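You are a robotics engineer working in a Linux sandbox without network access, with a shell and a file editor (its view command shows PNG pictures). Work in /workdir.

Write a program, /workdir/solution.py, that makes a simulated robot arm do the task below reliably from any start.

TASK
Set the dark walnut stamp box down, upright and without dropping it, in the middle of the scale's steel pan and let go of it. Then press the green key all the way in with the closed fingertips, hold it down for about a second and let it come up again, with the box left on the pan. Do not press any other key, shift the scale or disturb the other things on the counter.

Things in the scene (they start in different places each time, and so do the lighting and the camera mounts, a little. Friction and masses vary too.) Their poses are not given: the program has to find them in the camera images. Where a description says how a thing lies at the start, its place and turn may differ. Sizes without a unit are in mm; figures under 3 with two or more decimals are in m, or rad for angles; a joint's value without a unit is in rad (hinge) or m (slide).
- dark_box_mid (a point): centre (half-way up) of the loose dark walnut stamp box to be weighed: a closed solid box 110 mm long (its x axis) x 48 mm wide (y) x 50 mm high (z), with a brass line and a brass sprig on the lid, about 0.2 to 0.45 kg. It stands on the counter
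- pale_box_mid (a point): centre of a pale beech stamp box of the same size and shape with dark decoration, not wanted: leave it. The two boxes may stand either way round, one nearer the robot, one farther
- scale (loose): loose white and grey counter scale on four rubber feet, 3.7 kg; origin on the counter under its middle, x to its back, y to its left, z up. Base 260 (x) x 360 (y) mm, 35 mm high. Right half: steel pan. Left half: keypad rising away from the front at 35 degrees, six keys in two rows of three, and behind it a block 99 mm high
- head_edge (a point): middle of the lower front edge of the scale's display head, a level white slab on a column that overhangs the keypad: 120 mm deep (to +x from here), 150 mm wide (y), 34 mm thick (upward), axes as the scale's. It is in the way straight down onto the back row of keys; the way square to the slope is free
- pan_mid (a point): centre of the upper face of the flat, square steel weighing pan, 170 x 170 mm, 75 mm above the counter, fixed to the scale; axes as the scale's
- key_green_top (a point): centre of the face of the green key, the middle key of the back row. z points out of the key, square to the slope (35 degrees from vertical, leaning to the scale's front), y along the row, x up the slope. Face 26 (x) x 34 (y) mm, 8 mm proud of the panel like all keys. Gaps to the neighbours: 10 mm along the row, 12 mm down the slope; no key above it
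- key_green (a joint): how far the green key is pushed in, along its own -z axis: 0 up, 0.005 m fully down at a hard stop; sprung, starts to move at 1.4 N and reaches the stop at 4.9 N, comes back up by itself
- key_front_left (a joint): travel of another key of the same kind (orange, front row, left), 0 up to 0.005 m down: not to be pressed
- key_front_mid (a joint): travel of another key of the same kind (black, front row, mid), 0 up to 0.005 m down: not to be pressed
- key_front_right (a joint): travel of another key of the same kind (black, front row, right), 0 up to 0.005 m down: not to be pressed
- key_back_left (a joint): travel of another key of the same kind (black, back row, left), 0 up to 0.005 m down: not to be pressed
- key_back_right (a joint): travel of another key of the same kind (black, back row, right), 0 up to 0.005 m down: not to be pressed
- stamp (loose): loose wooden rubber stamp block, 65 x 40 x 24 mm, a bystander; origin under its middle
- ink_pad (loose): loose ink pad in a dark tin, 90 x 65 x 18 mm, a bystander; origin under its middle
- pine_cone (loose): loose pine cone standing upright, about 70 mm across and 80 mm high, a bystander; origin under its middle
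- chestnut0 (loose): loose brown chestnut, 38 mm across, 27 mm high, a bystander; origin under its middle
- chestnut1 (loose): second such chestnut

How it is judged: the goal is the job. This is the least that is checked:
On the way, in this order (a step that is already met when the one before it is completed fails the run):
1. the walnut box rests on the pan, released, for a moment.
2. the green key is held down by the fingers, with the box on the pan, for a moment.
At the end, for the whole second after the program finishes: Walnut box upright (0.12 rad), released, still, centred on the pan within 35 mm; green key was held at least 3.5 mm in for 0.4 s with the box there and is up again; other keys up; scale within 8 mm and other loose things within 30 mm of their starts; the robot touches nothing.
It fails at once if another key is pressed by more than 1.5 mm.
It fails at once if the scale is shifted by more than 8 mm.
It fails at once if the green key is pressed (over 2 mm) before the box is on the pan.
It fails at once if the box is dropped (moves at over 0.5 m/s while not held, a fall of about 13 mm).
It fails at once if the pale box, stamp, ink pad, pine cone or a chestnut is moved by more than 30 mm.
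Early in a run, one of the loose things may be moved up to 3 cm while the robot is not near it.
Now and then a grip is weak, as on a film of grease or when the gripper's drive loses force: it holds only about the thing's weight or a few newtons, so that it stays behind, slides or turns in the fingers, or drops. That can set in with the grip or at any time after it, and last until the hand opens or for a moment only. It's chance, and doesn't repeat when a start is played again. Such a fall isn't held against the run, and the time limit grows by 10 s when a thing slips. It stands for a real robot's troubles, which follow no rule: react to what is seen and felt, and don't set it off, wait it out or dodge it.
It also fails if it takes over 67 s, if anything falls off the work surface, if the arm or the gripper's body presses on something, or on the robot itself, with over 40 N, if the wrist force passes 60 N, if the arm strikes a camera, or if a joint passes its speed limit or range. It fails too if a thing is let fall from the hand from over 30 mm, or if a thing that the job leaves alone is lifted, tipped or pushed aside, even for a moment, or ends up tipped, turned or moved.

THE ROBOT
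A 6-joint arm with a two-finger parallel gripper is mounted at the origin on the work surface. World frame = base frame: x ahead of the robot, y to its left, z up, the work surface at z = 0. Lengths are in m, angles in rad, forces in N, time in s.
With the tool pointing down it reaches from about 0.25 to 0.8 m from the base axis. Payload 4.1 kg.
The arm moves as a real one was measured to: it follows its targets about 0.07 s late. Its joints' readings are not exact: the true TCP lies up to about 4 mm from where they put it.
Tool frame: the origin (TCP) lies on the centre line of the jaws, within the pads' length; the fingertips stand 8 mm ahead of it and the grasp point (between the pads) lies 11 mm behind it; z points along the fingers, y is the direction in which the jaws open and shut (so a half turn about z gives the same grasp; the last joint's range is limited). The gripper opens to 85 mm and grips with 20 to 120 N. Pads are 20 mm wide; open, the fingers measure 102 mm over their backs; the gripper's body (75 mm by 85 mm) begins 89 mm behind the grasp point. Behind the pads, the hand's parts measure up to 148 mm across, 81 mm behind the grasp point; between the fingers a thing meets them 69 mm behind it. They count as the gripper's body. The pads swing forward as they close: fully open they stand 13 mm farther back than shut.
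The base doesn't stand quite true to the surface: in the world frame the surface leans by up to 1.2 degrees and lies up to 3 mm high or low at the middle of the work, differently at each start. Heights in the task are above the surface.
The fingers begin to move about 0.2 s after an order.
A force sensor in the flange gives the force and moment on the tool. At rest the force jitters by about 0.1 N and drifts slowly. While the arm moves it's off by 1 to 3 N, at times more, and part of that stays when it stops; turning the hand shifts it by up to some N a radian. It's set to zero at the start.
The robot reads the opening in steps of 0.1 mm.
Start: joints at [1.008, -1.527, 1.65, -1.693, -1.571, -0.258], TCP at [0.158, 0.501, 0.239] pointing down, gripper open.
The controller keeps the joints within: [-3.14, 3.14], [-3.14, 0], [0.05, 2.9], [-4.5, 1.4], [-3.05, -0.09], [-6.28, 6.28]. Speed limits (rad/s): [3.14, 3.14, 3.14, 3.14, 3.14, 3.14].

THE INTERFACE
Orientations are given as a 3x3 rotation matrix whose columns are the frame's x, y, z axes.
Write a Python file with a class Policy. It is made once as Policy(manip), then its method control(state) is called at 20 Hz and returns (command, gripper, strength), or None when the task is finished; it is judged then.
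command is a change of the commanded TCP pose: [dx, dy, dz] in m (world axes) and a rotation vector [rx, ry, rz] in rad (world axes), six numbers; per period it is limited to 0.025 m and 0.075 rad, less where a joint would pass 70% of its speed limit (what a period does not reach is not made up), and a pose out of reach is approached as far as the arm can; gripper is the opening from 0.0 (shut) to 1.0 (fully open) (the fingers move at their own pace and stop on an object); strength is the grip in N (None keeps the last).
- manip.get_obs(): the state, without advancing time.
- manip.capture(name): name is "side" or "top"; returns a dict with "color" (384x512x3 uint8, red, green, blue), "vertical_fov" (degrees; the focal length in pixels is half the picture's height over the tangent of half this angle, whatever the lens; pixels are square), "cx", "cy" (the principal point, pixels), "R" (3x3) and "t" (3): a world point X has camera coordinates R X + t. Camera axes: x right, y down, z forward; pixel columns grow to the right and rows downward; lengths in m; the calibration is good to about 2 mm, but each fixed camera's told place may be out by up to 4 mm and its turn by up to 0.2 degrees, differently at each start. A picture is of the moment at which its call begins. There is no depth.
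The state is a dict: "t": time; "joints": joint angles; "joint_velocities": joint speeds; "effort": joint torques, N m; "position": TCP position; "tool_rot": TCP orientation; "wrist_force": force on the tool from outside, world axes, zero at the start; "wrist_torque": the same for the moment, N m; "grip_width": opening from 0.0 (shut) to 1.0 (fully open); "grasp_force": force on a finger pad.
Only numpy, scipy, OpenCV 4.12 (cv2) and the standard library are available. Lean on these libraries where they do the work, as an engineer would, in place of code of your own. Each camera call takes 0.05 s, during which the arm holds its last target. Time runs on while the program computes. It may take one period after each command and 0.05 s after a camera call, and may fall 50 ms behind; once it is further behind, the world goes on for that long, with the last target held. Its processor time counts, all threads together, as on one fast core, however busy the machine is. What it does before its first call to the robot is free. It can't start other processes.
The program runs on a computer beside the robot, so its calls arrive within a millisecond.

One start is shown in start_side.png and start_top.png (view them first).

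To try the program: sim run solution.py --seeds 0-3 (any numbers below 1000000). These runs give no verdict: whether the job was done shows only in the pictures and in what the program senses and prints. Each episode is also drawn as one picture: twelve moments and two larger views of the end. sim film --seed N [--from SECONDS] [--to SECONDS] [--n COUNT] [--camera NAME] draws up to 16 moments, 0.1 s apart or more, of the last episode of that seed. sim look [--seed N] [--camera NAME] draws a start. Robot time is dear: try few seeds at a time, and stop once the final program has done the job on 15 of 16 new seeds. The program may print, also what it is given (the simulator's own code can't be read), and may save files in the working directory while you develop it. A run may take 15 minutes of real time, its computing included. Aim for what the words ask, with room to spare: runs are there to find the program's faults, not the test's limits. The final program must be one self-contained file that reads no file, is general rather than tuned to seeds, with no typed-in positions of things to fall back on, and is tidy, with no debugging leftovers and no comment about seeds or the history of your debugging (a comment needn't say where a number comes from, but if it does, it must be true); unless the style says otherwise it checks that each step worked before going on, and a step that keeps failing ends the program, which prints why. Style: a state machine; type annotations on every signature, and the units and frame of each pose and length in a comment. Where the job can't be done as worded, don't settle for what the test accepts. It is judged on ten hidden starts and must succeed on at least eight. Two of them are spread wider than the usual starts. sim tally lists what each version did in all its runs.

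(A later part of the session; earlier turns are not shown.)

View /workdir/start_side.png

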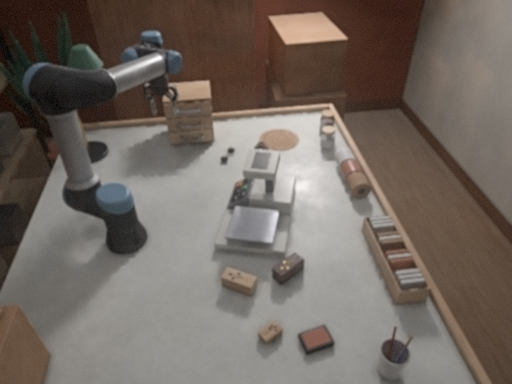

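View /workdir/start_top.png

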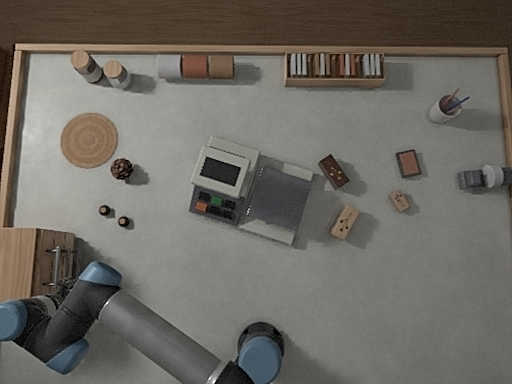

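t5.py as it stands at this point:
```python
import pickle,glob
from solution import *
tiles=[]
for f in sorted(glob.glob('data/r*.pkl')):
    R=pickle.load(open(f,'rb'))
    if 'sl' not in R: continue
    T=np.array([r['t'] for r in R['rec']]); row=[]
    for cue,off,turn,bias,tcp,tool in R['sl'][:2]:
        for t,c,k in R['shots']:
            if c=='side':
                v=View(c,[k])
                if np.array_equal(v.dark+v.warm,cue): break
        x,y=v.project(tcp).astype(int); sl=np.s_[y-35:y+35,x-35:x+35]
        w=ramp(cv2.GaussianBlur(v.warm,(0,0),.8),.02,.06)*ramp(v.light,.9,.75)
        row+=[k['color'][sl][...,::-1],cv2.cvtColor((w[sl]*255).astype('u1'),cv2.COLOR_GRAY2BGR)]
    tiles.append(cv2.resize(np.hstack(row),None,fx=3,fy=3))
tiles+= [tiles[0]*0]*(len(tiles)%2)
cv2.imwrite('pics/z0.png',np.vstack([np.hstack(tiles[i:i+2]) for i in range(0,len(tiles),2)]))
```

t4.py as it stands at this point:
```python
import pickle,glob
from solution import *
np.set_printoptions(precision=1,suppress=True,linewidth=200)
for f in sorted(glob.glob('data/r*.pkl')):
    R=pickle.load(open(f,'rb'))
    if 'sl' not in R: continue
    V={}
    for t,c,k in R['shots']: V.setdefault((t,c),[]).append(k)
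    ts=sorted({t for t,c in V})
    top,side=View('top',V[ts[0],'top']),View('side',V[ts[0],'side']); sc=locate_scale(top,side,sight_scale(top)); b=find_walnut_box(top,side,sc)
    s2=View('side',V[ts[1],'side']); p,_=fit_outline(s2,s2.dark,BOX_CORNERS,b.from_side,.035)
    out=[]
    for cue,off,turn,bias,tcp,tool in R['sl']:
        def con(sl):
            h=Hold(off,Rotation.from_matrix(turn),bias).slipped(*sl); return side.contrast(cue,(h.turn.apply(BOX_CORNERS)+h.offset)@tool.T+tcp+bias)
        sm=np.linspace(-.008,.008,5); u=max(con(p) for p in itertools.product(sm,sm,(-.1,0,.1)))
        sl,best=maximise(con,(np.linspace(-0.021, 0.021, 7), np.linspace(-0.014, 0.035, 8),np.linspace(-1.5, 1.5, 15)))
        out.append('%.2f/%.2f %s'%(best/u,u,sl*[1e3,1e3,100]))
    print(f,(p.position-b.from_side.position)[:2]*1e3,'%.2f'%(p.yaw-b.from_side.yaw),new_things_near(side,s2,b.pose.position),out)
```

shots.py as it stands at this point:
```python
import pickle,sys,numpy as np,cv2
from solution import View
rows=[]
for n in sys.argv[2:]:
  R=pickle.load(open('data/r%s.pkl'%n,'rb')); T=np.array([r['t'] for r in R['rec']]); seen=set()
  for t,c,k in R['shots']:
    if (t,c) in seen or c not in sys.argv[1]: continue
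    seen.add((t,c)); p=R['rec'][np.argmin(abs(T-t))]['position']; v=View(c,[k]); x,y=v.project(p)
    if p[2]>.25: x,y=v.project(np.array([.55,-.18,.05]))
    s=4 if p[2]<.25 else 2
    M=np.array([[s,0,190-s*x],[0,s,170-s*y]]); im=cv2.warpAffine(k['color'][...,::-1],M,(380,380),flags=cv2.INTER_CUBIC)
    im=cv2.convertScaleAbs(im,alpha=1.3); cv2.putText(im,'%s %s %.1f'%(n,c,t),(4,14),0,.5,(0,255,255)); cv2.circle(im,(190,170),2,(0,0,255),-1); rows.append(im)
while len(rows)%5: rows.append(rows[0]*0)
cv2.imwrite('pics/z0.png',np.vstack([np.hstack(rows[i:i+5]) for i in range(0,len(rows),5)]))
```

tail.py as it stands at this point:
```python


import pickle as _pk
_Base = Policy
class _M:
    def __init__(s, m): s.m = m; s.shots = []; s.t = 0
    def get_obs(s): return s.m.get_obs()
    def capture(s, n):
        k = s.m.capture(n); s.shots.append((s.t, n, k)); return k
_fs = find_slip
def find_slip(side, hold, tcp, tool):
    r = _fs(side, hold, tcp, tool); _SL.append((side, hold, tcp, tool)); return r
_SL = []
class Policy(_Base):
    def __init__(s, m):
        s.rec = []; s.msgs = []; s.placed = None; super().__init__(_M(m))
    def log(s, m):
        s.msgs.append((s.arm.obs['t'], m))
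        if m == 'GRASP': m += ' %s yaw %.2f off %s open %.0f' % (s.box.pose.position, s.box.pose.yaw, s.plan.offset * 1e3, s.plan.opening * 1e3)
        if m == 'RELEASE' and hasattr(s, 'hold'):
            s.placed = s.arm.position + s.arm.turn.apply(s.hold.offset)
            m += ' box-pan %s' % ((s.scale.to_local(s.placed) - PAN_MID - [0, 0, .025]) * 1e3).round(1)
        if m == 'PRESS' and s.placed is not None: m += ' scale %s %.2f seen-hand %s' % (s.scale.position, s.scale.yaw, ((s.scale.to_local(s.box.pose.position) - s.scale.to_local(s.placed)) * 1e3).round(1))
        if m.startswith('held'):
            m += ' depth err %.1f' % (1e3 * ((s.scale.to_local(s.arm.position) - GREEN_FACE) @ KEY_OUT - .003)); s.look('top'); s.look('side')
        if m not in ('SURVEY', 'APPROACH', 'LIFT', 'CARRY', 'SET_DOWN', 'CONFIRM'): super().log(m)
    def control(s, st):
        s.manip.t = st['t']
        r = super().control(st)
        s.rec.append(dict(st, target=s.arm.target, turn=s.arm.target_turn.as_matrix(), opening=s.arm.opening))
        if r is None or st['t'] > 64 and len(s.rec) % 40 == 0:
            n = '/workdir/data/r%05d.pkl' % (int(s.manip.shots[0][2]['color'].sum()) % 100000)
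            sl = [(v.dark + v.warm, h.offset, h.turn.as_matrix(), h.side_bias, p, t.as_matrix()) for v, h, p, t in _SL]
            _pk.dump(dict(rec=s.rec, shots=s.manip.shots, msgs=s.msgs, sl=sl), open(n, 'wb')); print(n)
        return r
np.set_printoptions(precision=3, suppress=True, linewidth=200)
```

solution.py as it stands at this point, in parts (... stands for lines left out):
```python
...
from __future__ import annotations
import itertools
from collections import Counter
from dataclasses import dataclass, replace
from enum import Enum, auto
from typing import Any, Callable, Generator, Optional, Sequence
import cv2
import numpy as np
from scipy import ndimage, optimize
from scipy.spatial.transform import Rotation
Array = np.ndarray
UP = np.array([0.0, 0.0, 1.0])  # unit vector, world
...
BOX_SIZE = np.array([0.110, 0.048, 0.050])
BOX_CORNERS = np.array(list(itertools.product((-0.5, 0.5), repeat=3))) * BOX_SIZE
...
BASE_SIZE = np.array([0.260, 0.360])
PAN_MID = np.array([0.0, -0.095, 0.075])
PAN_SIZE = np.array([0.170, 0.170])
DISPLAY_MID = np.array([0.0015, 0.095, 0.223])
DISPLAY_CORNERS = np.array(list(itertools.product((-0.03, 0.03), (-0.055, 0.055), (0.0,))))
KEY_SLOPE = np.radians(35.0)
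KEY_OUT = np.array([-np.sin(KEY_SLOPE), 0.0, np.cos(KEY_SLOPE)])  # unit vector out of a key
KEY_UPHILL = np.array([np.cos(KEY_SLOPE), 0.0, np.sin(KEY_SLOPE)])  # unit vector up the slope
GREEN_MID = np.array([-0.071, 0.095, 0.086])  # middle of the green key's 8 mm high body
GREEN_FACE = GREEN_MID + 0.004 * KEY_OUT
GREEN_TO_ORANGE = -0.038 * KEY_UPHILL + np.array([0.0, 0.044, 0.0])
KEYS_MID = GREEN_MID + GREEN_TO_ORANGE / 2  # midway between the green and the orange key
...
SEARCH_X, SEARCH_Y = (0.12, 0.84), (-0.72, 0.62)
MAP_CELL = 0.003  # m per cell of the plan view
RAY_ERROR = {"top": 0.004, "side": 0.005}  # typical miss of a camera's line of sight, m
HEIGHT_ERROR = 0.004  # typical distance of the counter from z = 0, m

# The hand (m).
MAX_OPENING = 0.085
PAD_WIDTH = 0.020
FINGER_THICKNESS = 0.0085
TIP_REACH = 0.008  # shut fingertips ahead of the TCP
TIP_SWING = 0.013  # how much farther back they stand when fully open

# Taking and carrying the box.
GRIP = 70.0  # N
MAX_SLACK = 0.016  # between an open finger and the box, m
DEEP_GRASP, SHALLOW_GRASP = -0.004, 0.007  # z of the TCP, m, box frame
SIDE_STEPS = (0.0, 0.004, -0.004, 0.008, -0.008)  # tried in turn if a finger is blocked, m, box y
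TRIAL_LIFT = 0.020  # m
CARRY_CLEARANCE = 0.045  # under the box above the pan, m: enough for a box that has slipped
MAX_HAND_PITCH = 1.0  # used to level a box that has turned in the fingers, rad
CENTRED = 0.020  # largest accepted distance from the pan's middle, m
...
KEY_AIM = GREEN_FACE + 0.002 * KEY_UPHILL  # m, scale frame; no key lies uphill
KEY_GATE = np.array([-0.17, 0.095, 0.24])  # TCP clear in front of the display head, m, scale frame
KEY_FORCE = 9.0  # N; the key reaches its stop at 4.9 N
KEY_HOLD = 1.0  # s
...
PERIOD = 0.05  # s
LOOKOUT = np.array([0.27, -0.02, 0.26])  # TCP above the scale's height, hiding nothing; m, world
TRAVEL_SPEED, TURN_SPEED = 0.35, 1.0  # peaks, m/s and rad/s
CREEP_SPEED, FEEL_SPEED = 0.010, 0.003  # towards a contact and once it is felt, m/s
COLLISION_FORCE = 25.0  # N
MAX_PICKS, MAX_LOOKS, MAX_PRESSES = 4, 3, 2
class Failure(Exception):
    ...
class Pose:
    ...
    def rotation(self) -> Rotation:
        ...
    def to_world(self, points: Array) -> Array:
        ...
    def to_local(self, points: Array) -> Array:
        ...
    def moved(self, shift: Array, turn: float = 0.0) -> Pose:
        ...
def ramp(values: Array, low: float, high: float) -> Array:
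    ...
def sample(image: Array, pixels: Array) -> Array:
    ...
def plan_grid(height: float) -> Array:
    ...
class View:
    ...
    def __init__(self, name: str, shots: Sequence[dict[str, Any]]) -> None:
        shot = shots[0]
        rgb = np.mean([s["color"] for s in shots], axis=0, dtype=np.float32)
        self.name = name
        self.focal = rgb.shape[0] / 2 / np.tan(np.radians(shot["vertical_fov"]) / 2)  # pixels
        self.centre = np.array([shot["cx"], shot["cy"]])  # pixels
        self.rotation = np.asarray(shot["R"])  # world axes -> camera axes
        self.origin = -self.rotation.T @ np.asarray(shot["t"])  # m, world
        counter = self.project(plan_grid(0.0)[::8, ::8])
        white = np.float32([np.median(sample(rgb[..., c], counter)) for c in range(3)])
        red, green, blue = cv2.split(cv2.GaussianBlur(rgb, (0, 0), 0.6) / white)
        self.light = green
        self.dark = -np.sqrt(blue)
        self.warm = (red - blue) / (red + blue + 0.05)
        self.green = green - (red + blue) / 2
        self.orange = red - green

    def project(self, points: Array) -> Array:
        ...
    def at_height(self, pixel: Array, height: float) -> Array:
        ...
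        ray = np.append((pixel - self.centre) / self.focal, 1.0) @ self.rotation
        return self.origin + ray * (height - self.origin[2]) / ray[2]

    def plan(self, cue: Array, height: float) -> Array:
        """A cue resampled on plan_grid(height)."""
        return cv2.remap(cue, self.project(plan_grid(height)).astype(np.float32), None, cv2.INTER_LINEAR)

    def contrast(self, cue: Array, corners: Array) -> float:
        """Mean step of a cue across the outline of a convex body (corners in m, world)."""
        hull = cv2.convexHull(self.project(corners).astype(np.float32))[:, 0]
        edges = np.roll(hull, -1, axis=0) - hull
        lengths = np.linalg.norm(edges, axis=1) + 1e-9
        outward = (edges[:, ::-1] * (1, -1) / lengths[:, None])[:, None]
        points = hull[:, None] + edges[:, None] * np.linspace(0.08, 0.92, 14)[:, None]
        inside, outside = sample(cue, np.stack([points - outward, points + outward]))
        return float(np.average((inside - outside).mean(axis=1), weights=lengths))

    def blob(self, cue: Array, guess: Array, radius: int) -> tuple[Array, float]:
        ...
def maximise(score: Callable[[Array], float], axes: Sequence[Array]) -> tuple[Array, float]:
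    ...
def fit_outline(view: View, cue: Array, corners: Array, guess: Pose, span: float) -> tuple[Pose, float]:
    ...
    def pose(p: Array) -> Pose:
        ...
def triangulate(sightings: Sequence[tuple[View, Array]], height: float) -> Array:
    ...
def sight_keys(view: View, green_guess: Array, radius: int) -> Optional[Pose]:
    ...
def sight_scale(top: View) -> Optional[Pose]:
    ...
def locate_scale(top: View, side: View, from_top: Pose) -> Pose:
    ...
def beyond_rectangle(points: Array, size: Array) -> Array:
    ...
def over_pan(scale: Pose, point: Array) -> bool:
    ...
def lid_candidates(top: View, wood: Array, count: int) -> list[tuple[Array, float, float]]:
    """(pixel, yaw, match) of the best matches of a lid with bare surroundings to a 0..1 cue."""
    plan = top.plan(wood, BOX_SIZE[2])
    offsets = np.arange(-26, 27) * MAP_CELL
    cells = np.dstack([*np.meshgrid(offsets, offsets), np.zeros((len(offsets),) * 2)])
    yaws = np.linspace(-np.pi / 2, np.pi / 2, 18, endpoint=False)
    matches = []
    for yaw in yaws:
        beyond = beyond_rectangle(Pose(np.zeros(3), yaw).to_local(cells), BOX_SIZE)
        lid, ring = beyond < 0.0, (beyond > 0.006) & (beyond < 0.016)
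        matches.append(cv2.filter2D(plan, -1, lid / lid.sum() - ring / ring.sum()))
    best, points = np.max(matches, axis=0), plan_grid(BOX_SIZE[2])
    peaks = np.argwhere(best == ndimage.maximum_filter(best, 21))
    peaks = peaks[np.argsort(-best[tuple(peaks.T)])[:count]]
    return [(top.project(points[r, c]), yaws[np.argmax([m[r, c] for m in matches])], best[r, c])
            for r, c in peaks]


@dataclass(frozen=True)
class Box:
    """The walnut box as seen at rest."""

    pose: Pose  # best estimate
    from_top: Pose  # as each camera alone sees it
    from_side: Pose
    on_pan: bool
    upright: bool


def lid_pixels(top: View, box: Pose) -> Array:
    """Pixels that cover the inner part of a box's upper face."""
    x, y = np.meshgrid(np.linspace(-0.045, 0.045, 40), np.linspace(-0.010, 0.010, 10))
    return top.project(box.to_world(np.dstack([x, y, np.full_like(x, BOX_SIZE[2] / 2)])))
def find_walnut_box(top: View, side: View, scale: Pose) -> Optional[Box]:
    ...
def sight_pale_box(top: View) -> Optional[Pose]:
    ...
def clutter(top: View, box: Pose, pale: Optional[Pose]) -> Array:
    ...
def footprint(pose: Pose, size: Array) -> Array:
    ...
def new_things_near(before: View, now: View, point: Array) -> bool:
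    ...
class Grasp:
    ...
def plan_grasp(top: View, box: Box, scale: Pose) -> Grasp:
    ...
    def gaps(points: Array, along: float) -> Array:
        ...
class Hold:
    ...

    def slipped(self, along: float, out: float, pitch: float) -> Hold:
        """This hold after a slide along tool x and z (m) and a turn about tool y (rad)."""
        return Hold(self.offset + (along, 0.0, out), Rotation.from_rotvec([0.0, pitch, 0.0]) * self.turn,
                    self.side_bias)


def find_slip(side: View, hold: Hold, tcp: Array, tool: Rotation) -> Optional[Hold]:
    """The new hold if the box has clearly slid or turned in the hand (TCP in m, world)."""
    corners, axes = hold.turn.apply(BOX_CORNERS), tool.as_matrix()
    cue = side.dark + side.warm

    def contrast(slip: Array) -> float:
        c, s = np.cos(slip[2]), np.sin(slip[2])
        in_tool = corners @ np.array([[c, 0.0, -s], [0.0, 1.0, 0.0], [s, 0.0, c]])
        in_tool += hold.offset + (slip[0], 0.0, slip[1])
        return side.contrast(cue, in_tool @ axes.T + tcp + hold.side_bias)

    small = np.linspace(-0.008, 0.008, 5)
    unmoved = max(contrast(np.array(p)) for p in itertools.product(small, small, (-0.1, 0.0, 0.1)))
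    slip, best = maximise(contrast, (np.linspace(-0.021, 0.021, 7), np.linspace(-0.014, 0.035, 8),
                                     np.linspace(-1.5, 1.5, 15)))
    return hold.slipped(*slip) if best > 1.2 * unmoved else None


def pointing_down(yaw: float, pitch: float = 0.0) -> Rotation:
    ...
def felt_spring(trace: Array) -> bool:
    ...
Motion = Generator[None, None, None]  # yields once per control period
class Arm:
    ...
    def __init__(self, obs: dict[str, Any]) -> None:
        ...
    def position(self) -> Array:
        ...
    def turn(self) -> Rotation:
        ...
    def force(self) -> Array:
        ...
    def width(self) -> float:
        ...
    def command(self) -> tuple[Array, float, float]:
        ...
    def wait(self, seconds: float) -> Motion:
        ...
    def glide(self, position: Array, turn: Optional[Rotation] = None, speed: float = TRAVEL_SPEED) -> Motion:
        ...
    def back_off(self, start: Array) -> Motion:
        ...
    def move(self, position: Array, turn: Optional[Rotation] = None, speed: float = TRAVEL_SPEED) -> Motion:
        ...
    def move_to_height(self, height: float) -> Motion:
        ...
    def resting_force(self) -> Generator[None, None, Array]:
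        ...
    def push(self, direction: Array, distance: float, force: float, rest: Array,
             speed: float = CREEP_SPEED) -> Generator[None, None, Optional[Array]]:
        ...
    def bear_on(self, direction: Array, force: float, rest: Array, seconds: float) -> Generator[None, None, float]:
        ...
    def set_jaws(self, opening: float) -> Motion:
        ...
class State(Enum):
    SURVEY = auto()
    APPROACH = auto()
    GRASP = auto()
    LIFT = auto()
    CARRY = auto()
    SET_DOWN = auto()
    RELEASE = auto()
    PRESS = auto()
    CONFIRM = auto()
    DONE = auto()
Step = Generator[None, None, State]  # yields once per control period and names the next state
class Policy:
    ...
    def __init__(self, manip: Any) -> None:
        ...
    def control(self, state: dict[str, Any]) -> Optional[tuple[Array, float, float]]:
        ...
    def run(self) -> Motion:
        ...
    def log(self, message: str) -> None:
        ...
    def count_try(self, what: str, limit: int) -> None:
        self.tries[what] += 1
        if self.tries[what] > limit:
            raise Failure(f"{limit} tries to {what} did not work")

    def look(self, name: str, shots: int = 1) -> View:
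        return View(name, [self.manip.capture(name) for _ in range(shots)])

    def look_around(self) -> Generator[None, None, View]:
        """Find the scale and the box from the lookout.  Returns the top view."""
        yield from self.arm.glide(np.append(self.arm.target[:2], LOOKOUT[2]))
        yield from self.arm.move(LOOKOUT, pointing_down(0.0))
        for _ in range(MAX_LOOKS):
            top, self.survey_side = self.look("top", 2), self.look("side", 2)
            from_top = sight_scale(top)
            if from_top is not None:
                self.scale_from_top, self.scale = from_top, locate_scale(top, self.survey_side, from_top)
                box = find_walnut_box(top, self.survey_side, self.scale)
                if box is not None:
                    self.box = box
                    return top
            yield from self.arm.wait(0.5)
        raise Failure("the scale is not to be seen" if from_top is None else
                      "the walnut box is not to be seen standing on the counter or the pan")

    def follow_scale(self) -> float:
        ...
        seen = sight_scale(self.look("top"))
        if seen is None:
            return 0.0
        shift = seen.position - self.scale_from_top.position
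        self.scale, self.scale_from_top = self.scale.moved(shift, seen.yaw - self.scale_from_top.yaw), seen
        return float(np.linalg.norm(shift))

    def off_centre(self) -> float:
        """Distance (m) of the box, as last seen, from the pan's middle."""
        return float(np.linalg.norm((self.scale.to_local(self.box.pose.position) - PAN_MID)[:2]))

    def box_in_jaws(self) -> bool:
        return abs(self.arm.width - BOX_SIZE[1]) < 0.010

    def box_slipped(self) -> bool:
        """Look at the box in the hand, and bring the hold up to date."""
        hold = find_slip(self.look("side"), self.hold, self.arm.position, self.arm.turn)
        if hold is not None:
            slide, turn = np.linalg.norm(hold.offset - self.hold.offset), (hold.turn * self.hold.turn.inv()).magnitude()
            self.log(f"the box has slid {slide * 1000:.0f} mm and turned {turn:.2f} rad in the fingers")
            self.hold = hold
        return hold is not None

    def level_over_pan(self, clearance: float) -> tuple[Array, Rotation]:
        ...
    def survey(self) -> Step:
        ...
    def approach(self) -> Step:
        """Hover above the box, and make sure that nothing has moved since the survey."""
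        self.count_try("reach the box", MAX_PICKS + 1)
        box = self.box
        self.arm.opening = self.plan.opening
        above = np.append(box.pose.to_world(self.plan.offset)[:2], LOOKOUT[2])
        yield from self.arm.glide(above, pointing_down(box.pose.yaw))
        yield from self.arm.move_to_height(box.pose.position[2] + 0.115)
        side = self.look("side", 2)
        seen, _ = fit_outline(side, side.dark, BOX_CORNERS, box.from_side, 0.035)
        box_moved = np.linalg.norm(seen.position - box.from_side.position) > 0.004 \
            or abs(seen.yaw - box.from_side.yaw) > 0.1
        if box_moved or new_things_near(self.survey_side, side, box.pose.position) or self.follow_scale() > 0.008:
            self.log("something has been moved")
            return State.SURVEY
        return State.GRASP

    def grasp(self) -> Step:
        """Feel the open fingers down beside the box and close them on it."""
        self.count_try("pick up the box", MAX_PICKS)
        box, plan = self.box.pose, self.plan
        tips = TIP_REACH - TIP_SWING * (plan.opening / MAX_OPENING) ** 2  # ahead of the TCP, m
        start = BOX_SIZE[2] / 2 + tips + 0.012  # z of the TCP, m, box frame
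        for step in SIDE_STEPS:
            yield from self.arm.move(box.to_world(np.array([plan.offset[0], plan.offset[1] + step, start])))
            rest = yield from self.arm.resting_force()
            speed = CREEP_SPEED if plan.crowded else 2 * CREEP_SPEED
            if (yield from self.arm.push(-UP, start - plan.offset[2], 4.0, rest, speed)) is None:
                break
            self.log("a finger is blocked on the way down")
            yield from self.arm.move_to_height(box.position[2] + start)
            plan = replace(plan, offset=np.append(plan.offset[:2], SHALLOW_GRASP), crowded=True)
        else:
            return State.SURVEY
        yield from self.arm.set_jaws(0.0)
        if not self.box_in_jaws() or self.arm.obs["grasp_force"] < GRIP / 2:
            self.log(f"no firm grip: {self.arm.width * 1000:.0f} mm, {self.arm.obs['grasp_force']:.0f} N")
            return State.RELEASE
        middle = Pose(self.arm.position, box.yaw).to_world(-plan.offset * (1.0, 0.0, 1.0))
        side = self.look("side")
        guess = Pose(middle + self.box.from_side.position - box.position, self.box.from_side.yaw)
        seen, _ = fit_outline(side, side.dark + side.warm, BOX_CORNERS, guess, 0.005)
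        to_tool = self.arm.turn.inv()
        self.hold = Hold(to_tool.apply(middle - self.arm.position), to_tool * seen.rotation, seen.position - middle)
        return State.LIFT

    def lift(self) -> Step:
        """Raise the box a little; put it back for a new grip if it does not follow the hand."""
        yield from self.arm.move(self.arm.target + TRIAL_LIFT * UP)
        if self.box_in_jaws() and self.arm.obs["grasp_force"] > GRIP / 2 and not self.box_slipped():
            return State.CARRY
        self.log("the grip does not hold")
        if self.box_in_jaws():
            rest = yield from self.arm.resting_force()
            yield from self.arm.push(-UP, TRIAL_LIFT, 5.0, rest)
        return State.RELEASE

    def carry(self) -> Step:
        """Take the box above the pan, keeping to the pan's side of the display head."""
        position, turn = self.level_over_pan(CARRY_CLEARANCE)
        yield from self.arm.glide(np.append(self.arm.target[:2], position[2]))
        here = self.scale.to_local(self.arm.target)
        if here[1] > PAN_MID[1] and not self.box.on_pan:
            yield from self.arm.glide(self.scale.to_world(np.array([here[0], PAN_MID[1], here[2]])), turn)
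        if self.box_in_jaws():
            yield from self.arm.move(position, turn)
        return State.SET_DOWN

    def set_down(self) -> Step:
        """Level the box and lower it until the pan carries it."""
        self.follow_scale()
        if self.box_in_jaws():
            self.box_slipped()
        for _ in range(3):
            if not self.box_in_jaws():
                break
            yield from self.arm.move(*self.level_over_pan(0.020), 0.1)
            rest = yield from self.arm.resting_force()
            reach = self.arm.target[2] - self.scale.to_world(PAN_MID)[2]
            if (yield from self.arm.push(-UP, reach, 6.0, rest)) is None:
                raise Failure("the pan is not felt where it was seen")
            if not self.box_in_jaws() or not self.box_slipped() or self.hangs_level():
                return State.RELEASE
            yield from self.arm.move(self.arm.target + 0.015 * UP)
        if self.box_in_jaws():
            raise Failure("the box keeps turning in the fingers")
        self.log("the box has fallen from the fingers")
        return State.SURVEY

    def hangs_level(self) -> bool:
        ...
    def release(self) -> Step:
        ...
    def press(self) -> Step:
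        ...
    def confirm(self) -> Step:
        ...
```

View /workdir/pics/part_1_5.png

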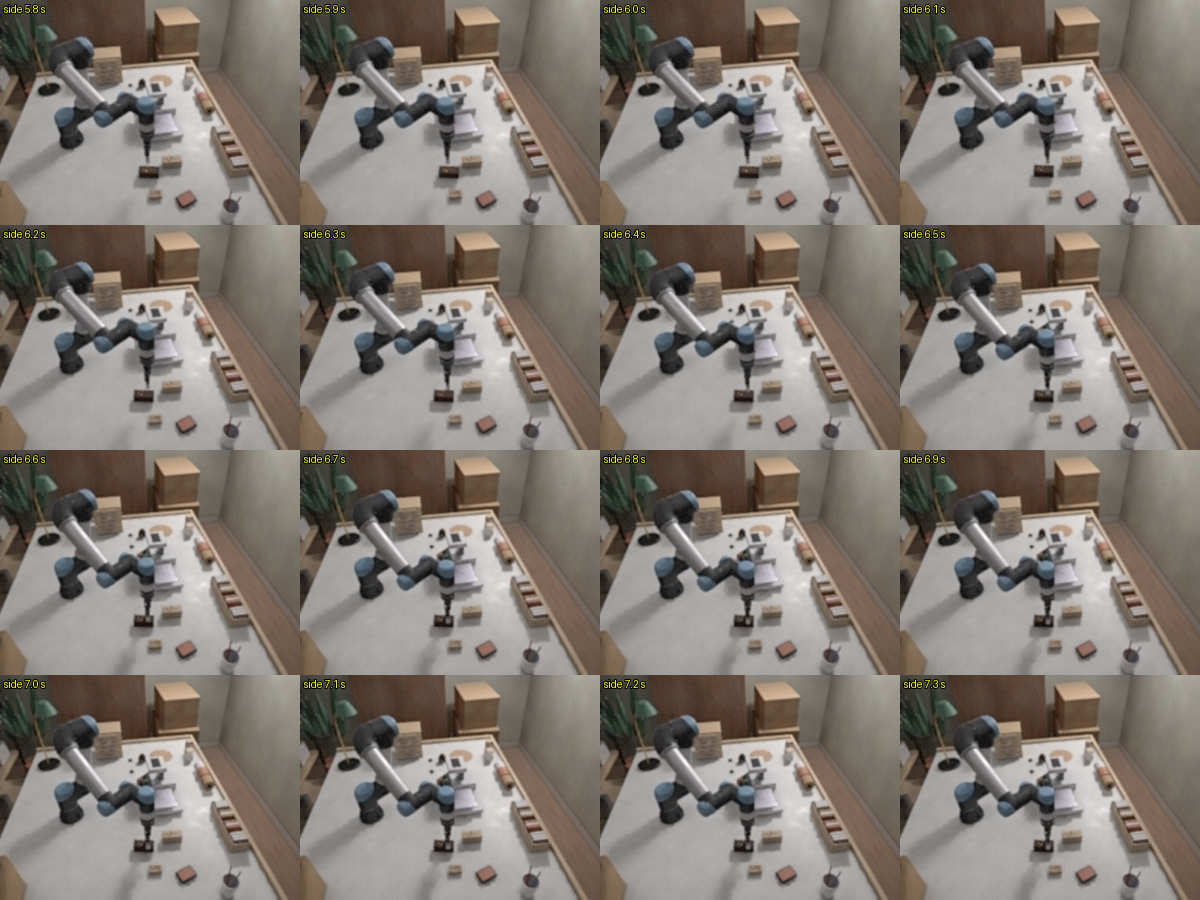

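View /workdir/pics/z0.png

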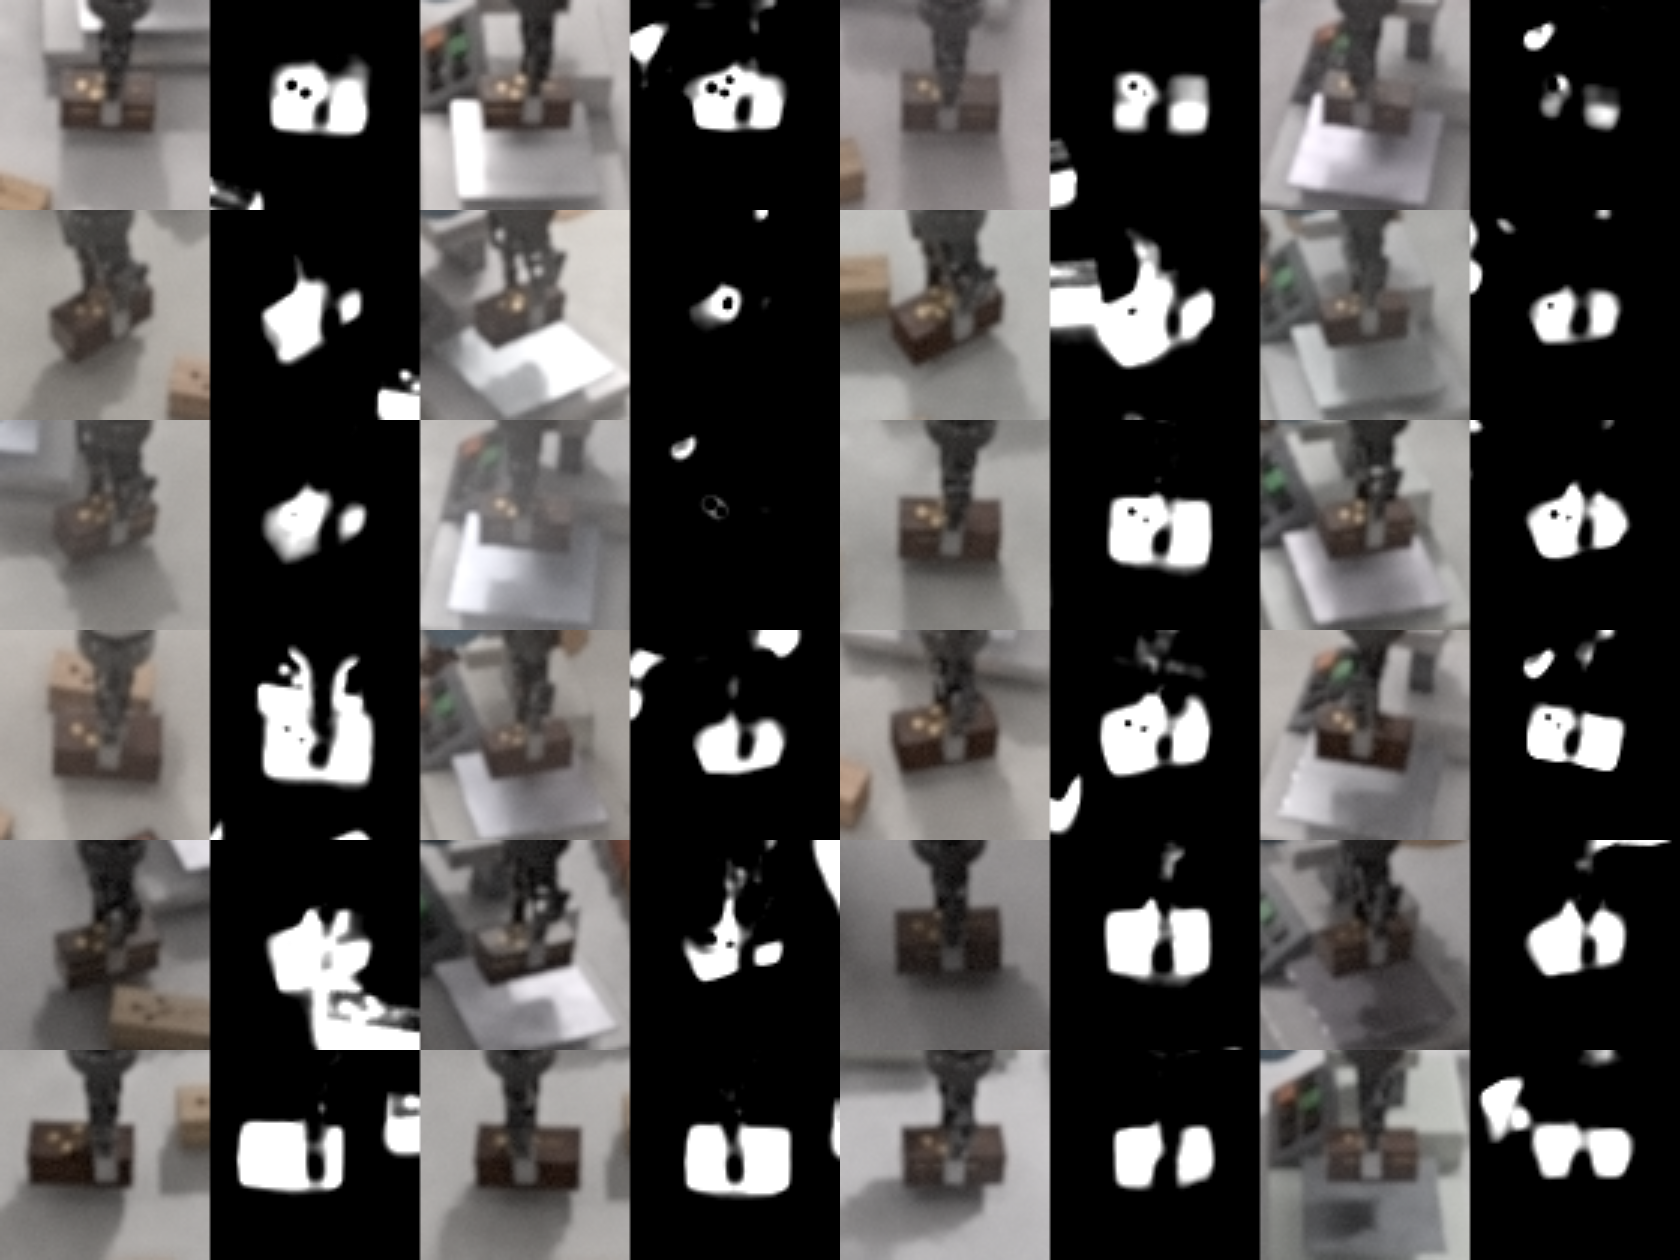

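```bash
cd /workdir; python3 - <<'E'
s=open('solution.py').read()
def rep(a,b):
    global s
    assert s.count(a)==1,(a,s.count(a)); s=s.replace(a,b)
rep('''TIP_SWING = 0.013  # how much farther back they stand when fully open
''','''TIP_SWING = 0.013  # how much farther back they stand when fully open
# Rough shape of the finger on the +y side, as (half width in x, y outwards from its pad, z), tool frame.
FINGER_SHAPE = ((0.013, 0.0, 0.008), (0.013, 0.010, 0.008), (0.020, 0.0, -0.05), (0.020, 0.035, -0.05),
                (0.040, -0.040, -0.12), (0.040, 0.035, -0.12))
''')
rep('''        self.orange = red - green
''','''        self.orange = red - green
        self.shown = np.ones_like(green)  # 0 where the hand is in the way
''')
rep('''    def contrast(self''','''    def hide_hand(self, tcp: Array, tool: Rotation, opening: float) -> None:
        """Leave the fingers out of outline fits (TCP in m, world; opening in m)."""
        for side in (1, -1):
            finger = [(sign * x, side * (opening / 2 + y), z) for x, y, z in FINGER_SHAPE for sign in (1, -1)]
            outline = cv2.convexHull(self.project(tcp + tool.apply(finger)).round().astype(np.int32))
            cv2.fillConvexPoly(self.shown, outline, 0.0)

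    def contrast(self''')
rep('''        return float(np.average((inside - outside).mean(axis=1), weights=lengths))''','''        steps = (inside - outside) * sample(self.shown, points)
        return float(np.average(steps.mean(axis=1), weights=lengths))''')
rep('''    cue = side.dark + side.warm

''','\n')
rep("side.contrast(cue, in_tool","side.contrast(side.dark, in_tool")
rep('''    def look_around(self)''','''    def look_past_hand(self, side_bias: Array) -> View:
        """The side view without the fingers, given that camera's bias (m, world axes)."""
        side = self.look("side", 2)
        side.hide_hand(self.arm.position + side_bias, self.arm.turn, self.arm.width)
        return side

    def look_around(self)''')
rep('find_slip(self.look("side"), self.hold,','find_slip(self.look_past_hand(self.hold.side_bias), self.hold,')
rep('''    def off_centre(self)''','''    def scene_changed(self, tolerance: float) -> bool:
        """Whether the box has left its surveyed place by over `tolerance` (m), or something has
        come close to it."""
        box = self.box
        side = self.look_past_hand(box.side_bias)
        seen, _ = fit_outline(side, side.dark, BOX_CORNERS, box.from_side, 0.035)
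        changed = (np.linalg.norm(seen.position - box.from_side.position) > tolerance
                   or new_things_near(self.survey_side, side, box.pose.position))
        if changed:
            self.log("something has been moved")
        return changed

    def off_centre(self)''')
a=s.index('        side = self.look("side", 2)\n        seen, _ = fit_outline(side, side.dark, BOX_CORNERS, box.from_side, 0.035)\n        box_moved'); b=s.index('    def grasp(self)')
s=s[:a]+'''        if self.scene_changed(0.004) or self.follow_scale() > 0.008:
            return State.SURVEY
        return State.GRASP

'''+s[b:]
rep('''            rest = yield from self.arm.resting_force()
            speed =''','''            if self.scene_changed(0.009):
                return State.SURVEY
            rest = yield from self.arm.resting_force()
            speed =''')
rep('''        side = self.look("side")
        guess = Pose(middle + self.box.from_side.position - box.position, self.box.from_side.yaw)
        seen, _ = fit_outline(side, side.dark + side.warm, BOX_CORNERS, guess, 0.005)
''','''        side = self.look_past_hand(self.box.side_bias)
        guess = Pose(middle + self.box.side_bias, self.box.from_side.yaw)
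        seen, _ = fit_outline(side, side.dark, BOX_CORNERS, guess, 0.005)
''')
rep('''    upright: bool
''','''    upright: bool

    @property
    def side_bias(self) -> Array:
        """Where the side camera sees the box less where it is, m, world axes."""
        return self.from_side.position - self.pose.position
''')
open('solution.py','w').write(s)
E
cat > t6.py <<'E'
import pickle,glob,sys
from solution import *
np.set_printoptions(precision=0,suppress=True,linewidth=200)
tiles=[]
def draw(k,v,C,p):
    x,y=v.project(p); M=np.array([[4,0,130-4*x],[0,4,130-4*y]]); im=(k['color'][...,::-1]*(1.3*(.75+.25*v.shown[...,None]))).clip(0,255).astype('u1')
    im=cv2.warpAffine(im,M,(260,260),flags=cv2.INTER_CUBIC); h=cv2.convexHull((v.project(C)*4+M[:,2]).astype('f4')); cv2.polylines(im,[h.round().astype('i4')],True,(0,255,0)); tiles.append(im)
for f in sorted(glob.glob('data/r*.pkl')):
    R=pickle.load(open(f,'rb'))
    if 'sl' not in R or len(sys.argv)>1 and f[6:11] not in sys.argv: continue
    V={}
    for t,c,k in R['shots']: V.setdefault((t,c),[]).append(k)
    tg=max(t for t,m in R['msgs'] if m=='GRASP'); ta=max(t for t,m in R['msgs'] if m=='APPROACH'); tl=max(t for t,m in R['msgs'] if m=='LIFT'); tr=max(t for t,m in R['msgs'] if m=='RELEASE')
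    top,side=View('top',V[ta,'top']),View('side',V[ta,'side']); sc=locate_scale(top,side,sight_scale(top)); b=find_walnut_box(top,side,sc); plan=plan_grasp(top,b,sc)
    def at(t,bias):
        r=min(R['rec'],key=lambda r:abs(r['t']-t)); v=View('side',V[t,'side']); T=Rotation.from_matrix(r['tool_rot']); v.hide_hand(r['position']+bias,T,r['grip_width']*.085); return v,r['position'],T
    v,p,T=at(tl,b.side_bias); mid=Pose(p,b.pose.yaw).to_world(-plan.offset*(1,0,1)); g=Pose(mid+b.side_bias,b.from_side.yaw)
    seen,_=fit_outline(v,v.dark,BOX_CORNERS,g,.005); hold=Hold(T.inv().apply(mid-p),T.inv()*seen.rotation,seen.position-mid)
    out=['%s %.2f'%((seen.position-g.position)[:2]*1e3,seen.yaw-g.yaw)]; draw(V[tl,'side'][0],v,seen.to_world(BOX_CORNERS),p)
    for t in sorted(t for t,c in V if c=='side' and tl<t<=tr)[:3]:
        v,p,T=at(t,hold.side_bias)
        def C(sl):
            h=hold.slipped(*sl); return T.apply(h.turn.apply(BOX_CORNERS)+h.offset)+p+h.side_bias
        con=lambda sl:v.contrast(v.dark,C(sl))
        sm=np.linspace(-.008,.008,5); u=max(con(p) for p in itertools.product(sm,sm,(-.1,0,.1)))
        sl,best=maximise(con,(np.linspace(-0.021, 0.021, 7), np.linspace(-0.014, 0.035, 8),np.linspace(-1.5, 1.5, 15)))
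        out.append('%.2f/%.2f %s'%(best/u,u,sl*[1e3,1e3,100])); draw(V[t,'side'][0],v,C(sl),p)
    print(f,out)
tiles+=[tiles[0]*0]*(-len(tiles)%8)
cv2.imwrite('pics/z0.png',np.vstack([np.hstack(tiles[i:i+8]) for i in range(0,len(tiles),8)]))
E
python3 t6.py
```

View /workdir/pics/z0.png

```text
data/r06839.pkl ['[-0.  2.] 0.05', '1.03/0.07 [-0.  1.  6.]', '1.03/0.10 [ 1. -2. -5.]', '1.03/0.16 [ 0. -2.  5.]']
data/r11551.pkl ['[0. 1.] 0.04', '1.01/0.09 [-1. -2.  0.]', '1.11/0.10 [  2.  -2. -12.]', '1.02/0.14 [-0. -2. -5.]']
data/r16354.pkl ['[-0.  2.] 0.04', '1.02/0.08 [ 1. -2.  1.]', '1.04/0.11 [ -2. -10.  -3.]', '1.02/0.10 [-1. -5.  3.]']
data/r35397.pkl ['[0. 3.] -0.02', '1.04/0.09 [ 2.  3. 18.]', '1.03/0.08 [-5.  1.  5.]', '1.03/0.10 [-3.  2.  7.]']
data/r37370.pkl ['[-3.  1.] -0.06', '1.04/0.04 [ 2. -6. 13.]', '1.02/0.06 [ 6. -4. -6.]', '1.03/0.08 [ 6. -1. 16.]']
data/r51194.pkl ['[-1. -1.] 0.01', '1.03/0.10 [0. 1. 6.]', '1.02/0.10 [-1.  1. 11.]', '1.03/0.15 [-1.  3. 19.]']
data/r53803.pkl ['[-0.  1.] 0.00', '1.01/0.10 [0. 5. 3.]', '1.02/0.10 [-3.  5.  5.]', '1.03/0.12 [-3.  7.  1.]']
data/r72446.pkl ['[-1.  5.] 0.04', '1.01/0.14 [ 0.  3. 10.]', '1.02/0.17 [ 3.  4. -3.]', '1.05/0.16 [ 2.  6. -6.]']
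data/r91708.pkl ['[-2.  3.] -0.01', '1.02/0.09 [ 3. -1.  6.]', '1.01/0.19 [-3. -9.  1.]', '1.03/0.15 [-5. -6. -8.]']
data/r92395.pkl ['[-0.  4.] -0.03', '1.01/0.11 [-1.  0.  4.]', '1.01/0.08 [-1. -1. -1.]', '1.15/0.07 [ 11.  16. 100.]']
data/r95424.pkl ['[-1.  7.] -0.06', '1.04/0.14 [ 2.  3. -5.]', '1.02/0.15 [-4.  1.  3.]', '1.04/0.15 [-3.  2.  4.]']
data/r98156.pkl ['[-1.  0.] -0.04', '1.03/0.10 [1. 5. 0.]', '1.03/0.07 [ 1. -6.  9.]', '1.01/0.08 [0. 2. 1.]']
```

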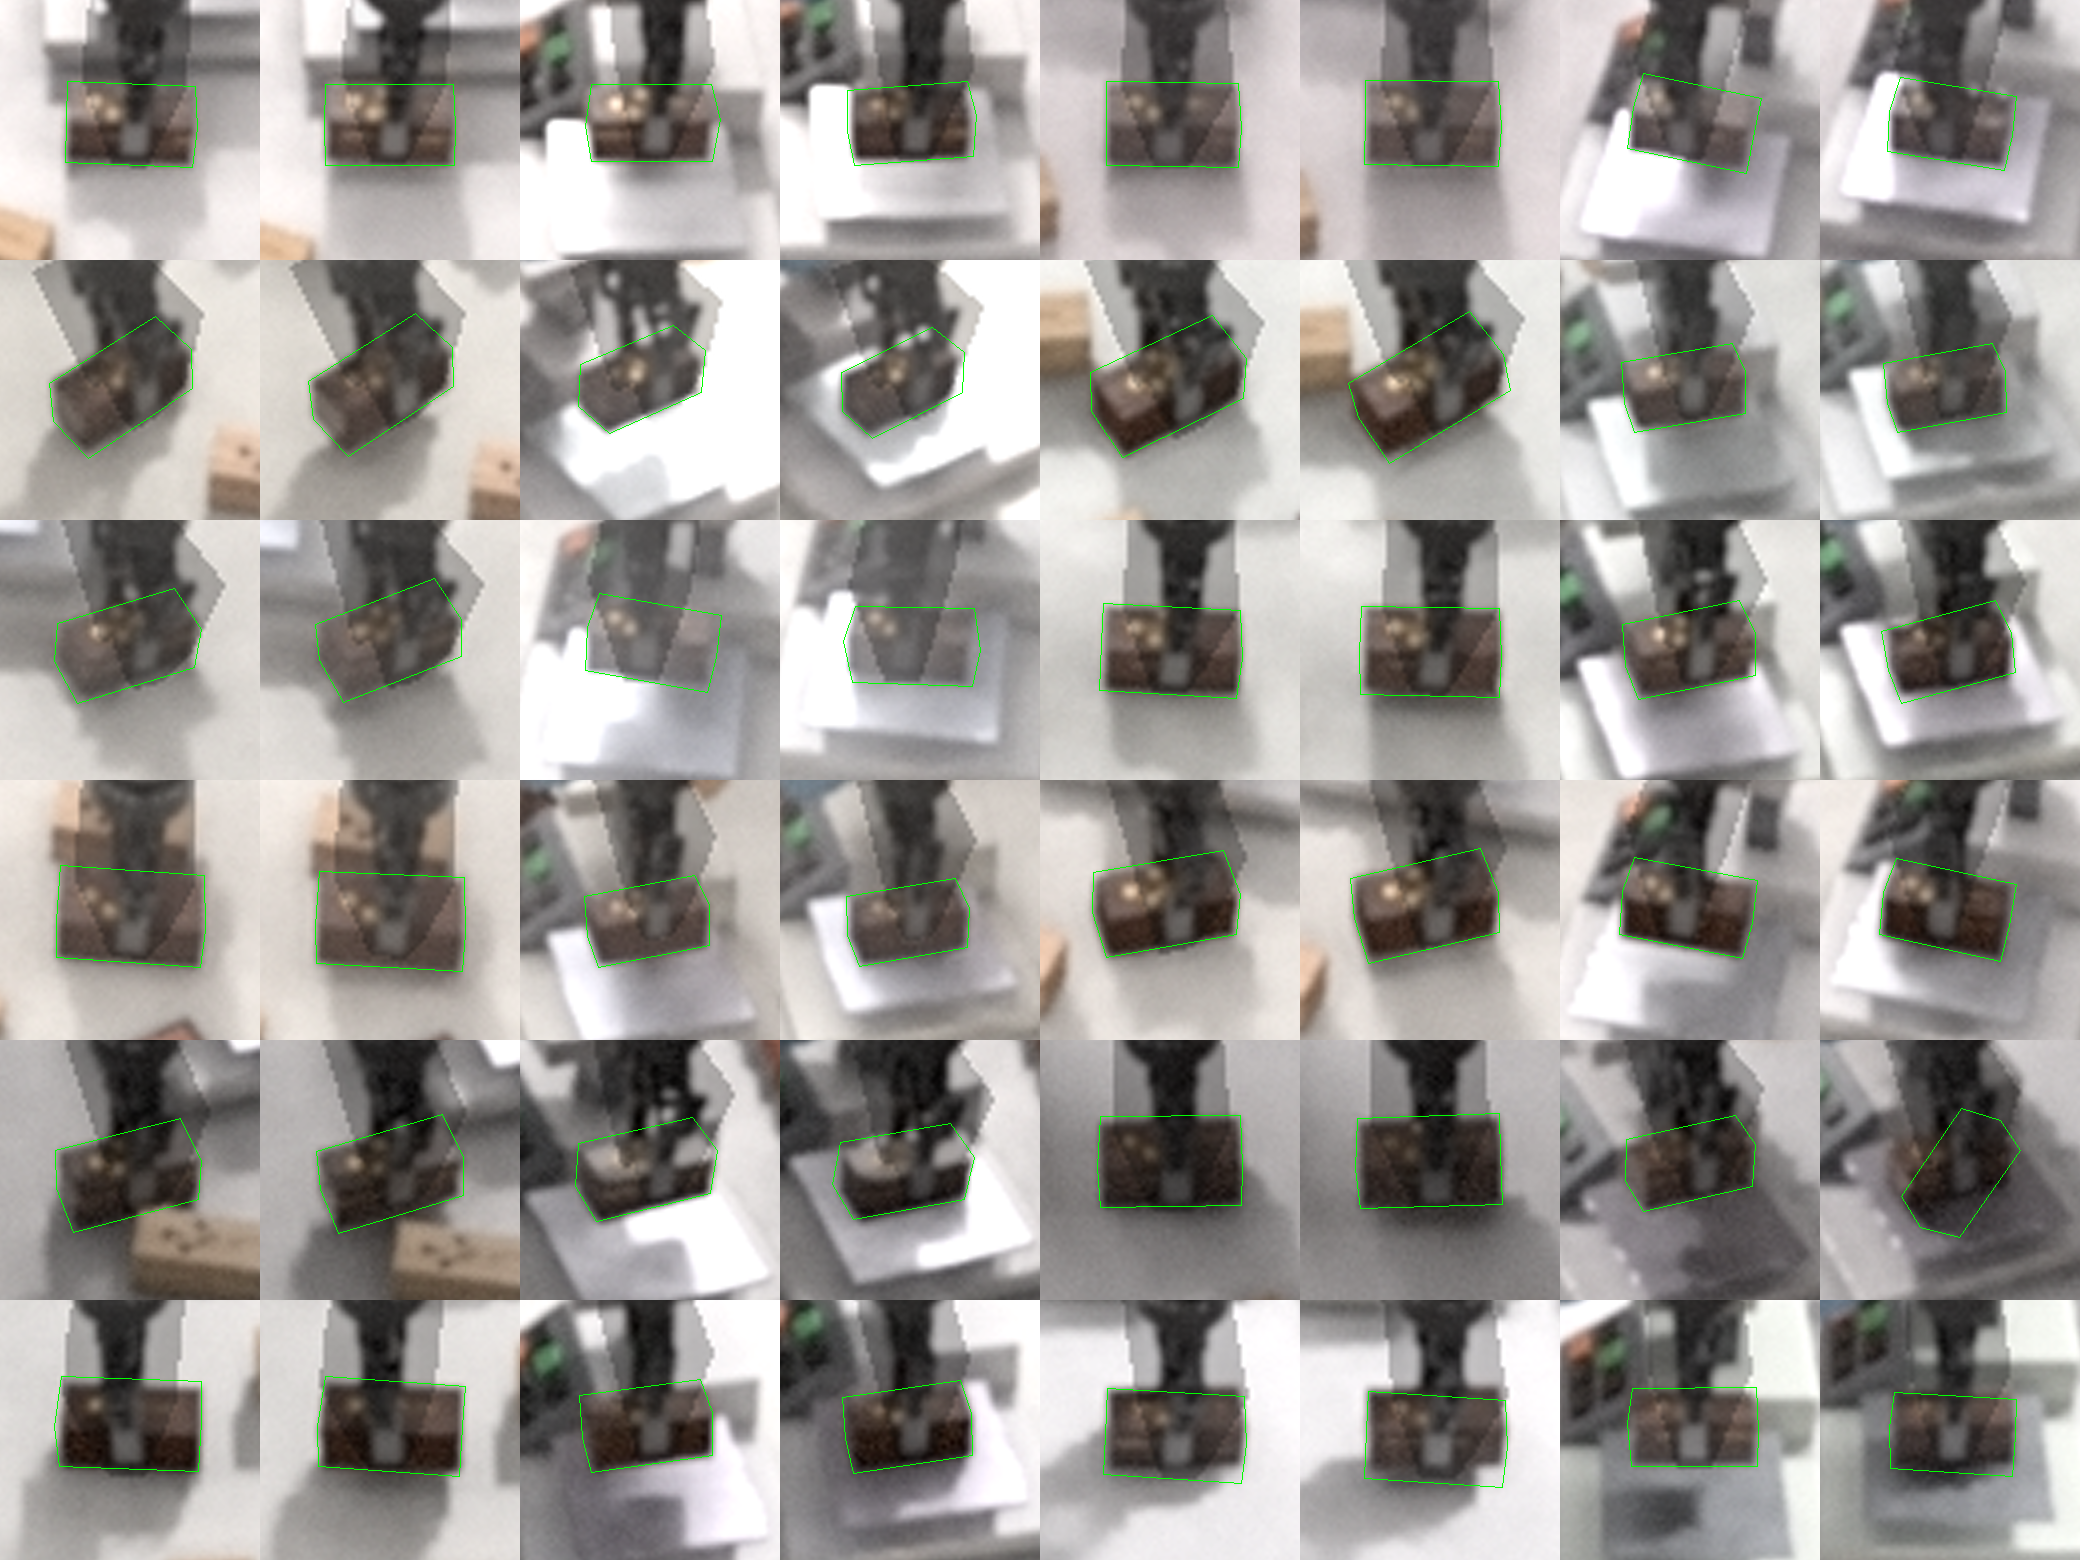

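```bash
cd /workdir; python3 - <<'E'
s=open('solution.py').read()
def rep(a,b):
    global s
    assert s.count(a)==1,(a,s.count(a)); s=s.replace(a,b)
rep('''(0.020, 0.0, -0.05), (0.020, 0.035, -0.05),
                (0.040, -0.040, -0.12), (0.040, 0.035, -0.12))''','''(0.016, 0.030, -0.04),
                (0.022, -0.030, -0.10), (0.022, 0.030, -0.10))''')
rep('''        self.green = green''','''        self.brown = self.dark + 1.5 * self.warm
        self.green = green''')
rep('''tool: Rotation) -> Optional[Hold]:
    """The new hold if the box has clearly slid or turned in the hand (TCP in m, world)."""''','''tool: Rotation, floor: float) -> Optional[Hold]:
    """The new hold if the box has clearly slid or turned in the hand, given the TCP (m, world)
    and the world z (m) of what is under the box."""''')
rep('''        in_tool += hold.offset + (slip[0], 0.0, slip[1])
        return side.contrast(side.dark, in_tool @ axes.T + tcp + hold.side_bias)''','''        in_world = (in_tool + hold.offset + (slip[0], 0.0, slip[1])) @ axes.T + tcp
        if in_world[:, 2].min() < floor - 0.015:
            return 0.0
        return side.contrast(side.brown, in_world + hold.side_bias)''')
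rep("best > 1.2 * unmoved","best > 1.25 * unmoved")
rep('''    def box_slipped(self) -> bool:
        """Look at the box in the hand, and bring the hold up to date."""
        hold = find_slip(self.look_past_hand(self.hold.side_bias), self.hold, self.arm.position, self.arm.turn)''','''    def box_slipped(self, floor: float) -> bool:
        """Look at the box in the hand, above a surface at a world z (m), and bring the hold up to date."""
        side = self.look_past_hand(self.hold.side_bias)
        hold = find_slip(side, self.hold, self.arm.position, self.arm.turn, floor)''')
rep('''        if self.box_in_jaws() and self.arm.obs["grasp_force"] > GRIP / 2 and not self.box_slipped():''','''        if self.grip_is_firm() and not self.box_slipped(self.box.pose.position[2] - BOX_SIZE[2] / 2):''')
rep('''if not self.box_in_jaws() or self.arm.obs["grasp_force"] < GRIP / 2:''','if not self.grip_is_firm():')
rep('''    def box_slipped(''','''    def grip_is_firm(self) -> bool:
        return self.box_in_jaws() and self.arm.obs["grasp_force"] > GRIP / 2

    def box_slipped(''')
rep('''        if self.box_in_jaws():
            self.box_slipped()''','''        pan = self.scale.to_world(PAN_MID)[2]  # m, world z
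        if self.box_in_jaws():
            self.box_slipped(pan)''')
rep('''            reach = self.arm.target[2] - self.scale.to_world(PAN_MID)[2]
            if (yield from self.arm.push(-UP, reach, 6.0, rest)) is None:''','''            if (yield from self.arm.push(-UP, self.arm.target[2] - pan, 6.0, rest)) is None:''')
rep("not self.box_slipped() or","not self.box_slipped(pan) or")
rep("fit_outline(side, side.dark, BOX_CORNERS, guess, 0.005)\n        to_tool","fit_outline(side, side.brown, BOX_CORNERS, guess, 0.005)\n        to_tool")
open('solution.py','w').write(s)
s=open('t6.py').read().replace('v.dark','v.brown').replace("con=lambda sl:v.contrast(v.brown,C(sl))","con=lambda sl:v.contrast(v.brown,C(sl))*((C(sl)-hold.side_bias)[:,2].min()>(.06 if p[2]>.07 else -.015))"); open('t6.py','w').write(s)
s=open('tail.py').read().replace("tcp, tool):","tcp, tool, floor):").replace("_fs(side, hold, tcp, tool)","_fs(side, hold, tcp, tool, floor)"); open('tail.py','w').write(s)
E
python3 t6.py
```

```text
data/r06839.pkl ['[1. 6.] 0.04', '1.03/0.11 [-0.  1.  7.]', '1.01/0.14 [-0. -1.  1.]', '1.01/0.23 [0. 0. 5.]']
data/r11551.pkl ['[-0. -2.] 0.04', '1.01/0.12 [-0. -5.  0.]', '1.05/0.11 [  2.  -6. -12.]', '1.02/0.15 [ 0. -2. -5.]']
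data/r16354.pkl ['[-1.  3.] 0.05', '1.01/0.12 [1. 0. 2.]', '1.03/0.15 [ -4. -10.  -4.]', '1.01/0.12 [-1. -3. 13.]']
data/r35397.pkl ['[1. 8.] 0.07', '1.01/0.16 [2. 8. 3.]', '1.01/0.12 [-4.  4. -3.]', '1.03/0.13 [-2.  6. -1.]']
data/r37370.pkl ['[-2.  6.] 0.05', '1.01/0.07 [-1. -0. -2.]', '1.02/0.08 [  4.  -0. -13.]', '1.02/0.11 [ 3.  2. -2.]']
data/r51194.pkl ['[-0. -1.] -0.00', '1.00/0.17 [1. 2. 4.]', '1.01/0.15 [-2.  0. 13.]', '1.05/0.19 [-2.  2. 21.]']
data/r53803.pkl ['[0. 1.] 0.00', '1.01/0.13 [0. 6. 3.]', '1.01/0.15 [-4.  4.  6.]', '1.02/0.16 [-3.  6.  3.]']
data/r72446.pkl ['[-1.  8.] 0.05', '1.00/0.22 [-0.  4. 12.]', '1.01/0.25 [ 3.  4. -7.]', '1.02/0.25 [ 2.  7. -9.]']
data/r91708.pkl ['[-2.  4.] 0.00', '1.02/0.12 [ 2. -1. 13.]', '1.03/0.22 [-2. -9.  2.]', '1.01/0.19 [ -5.  -7. -10.]']
data/r92395.pkl ['[-1.  1.] 0.06', '1.01/0.18 [ 0.  3. -1.]', '1.03/0.12 [ -2.  -2. -11.]', '1.02/0.12 [ -2.   0. -11.]']
data/r95424.pkl ['[1. 9.] -0.02', '1.01/0.23 [ 0.  6. -7.]', '1.01/0.23 [-6. -0.  1.]', '1.03/0.23 [-5.  1. -2.]']
data/r98156.pkl ['[1. 7.] -0.04', '1.01/0.16 [ 1.  4. 11.]', '1.01/0.13 [-0.  0.  4.]', '1.03/0.13 [0. 6. 2.]']
```

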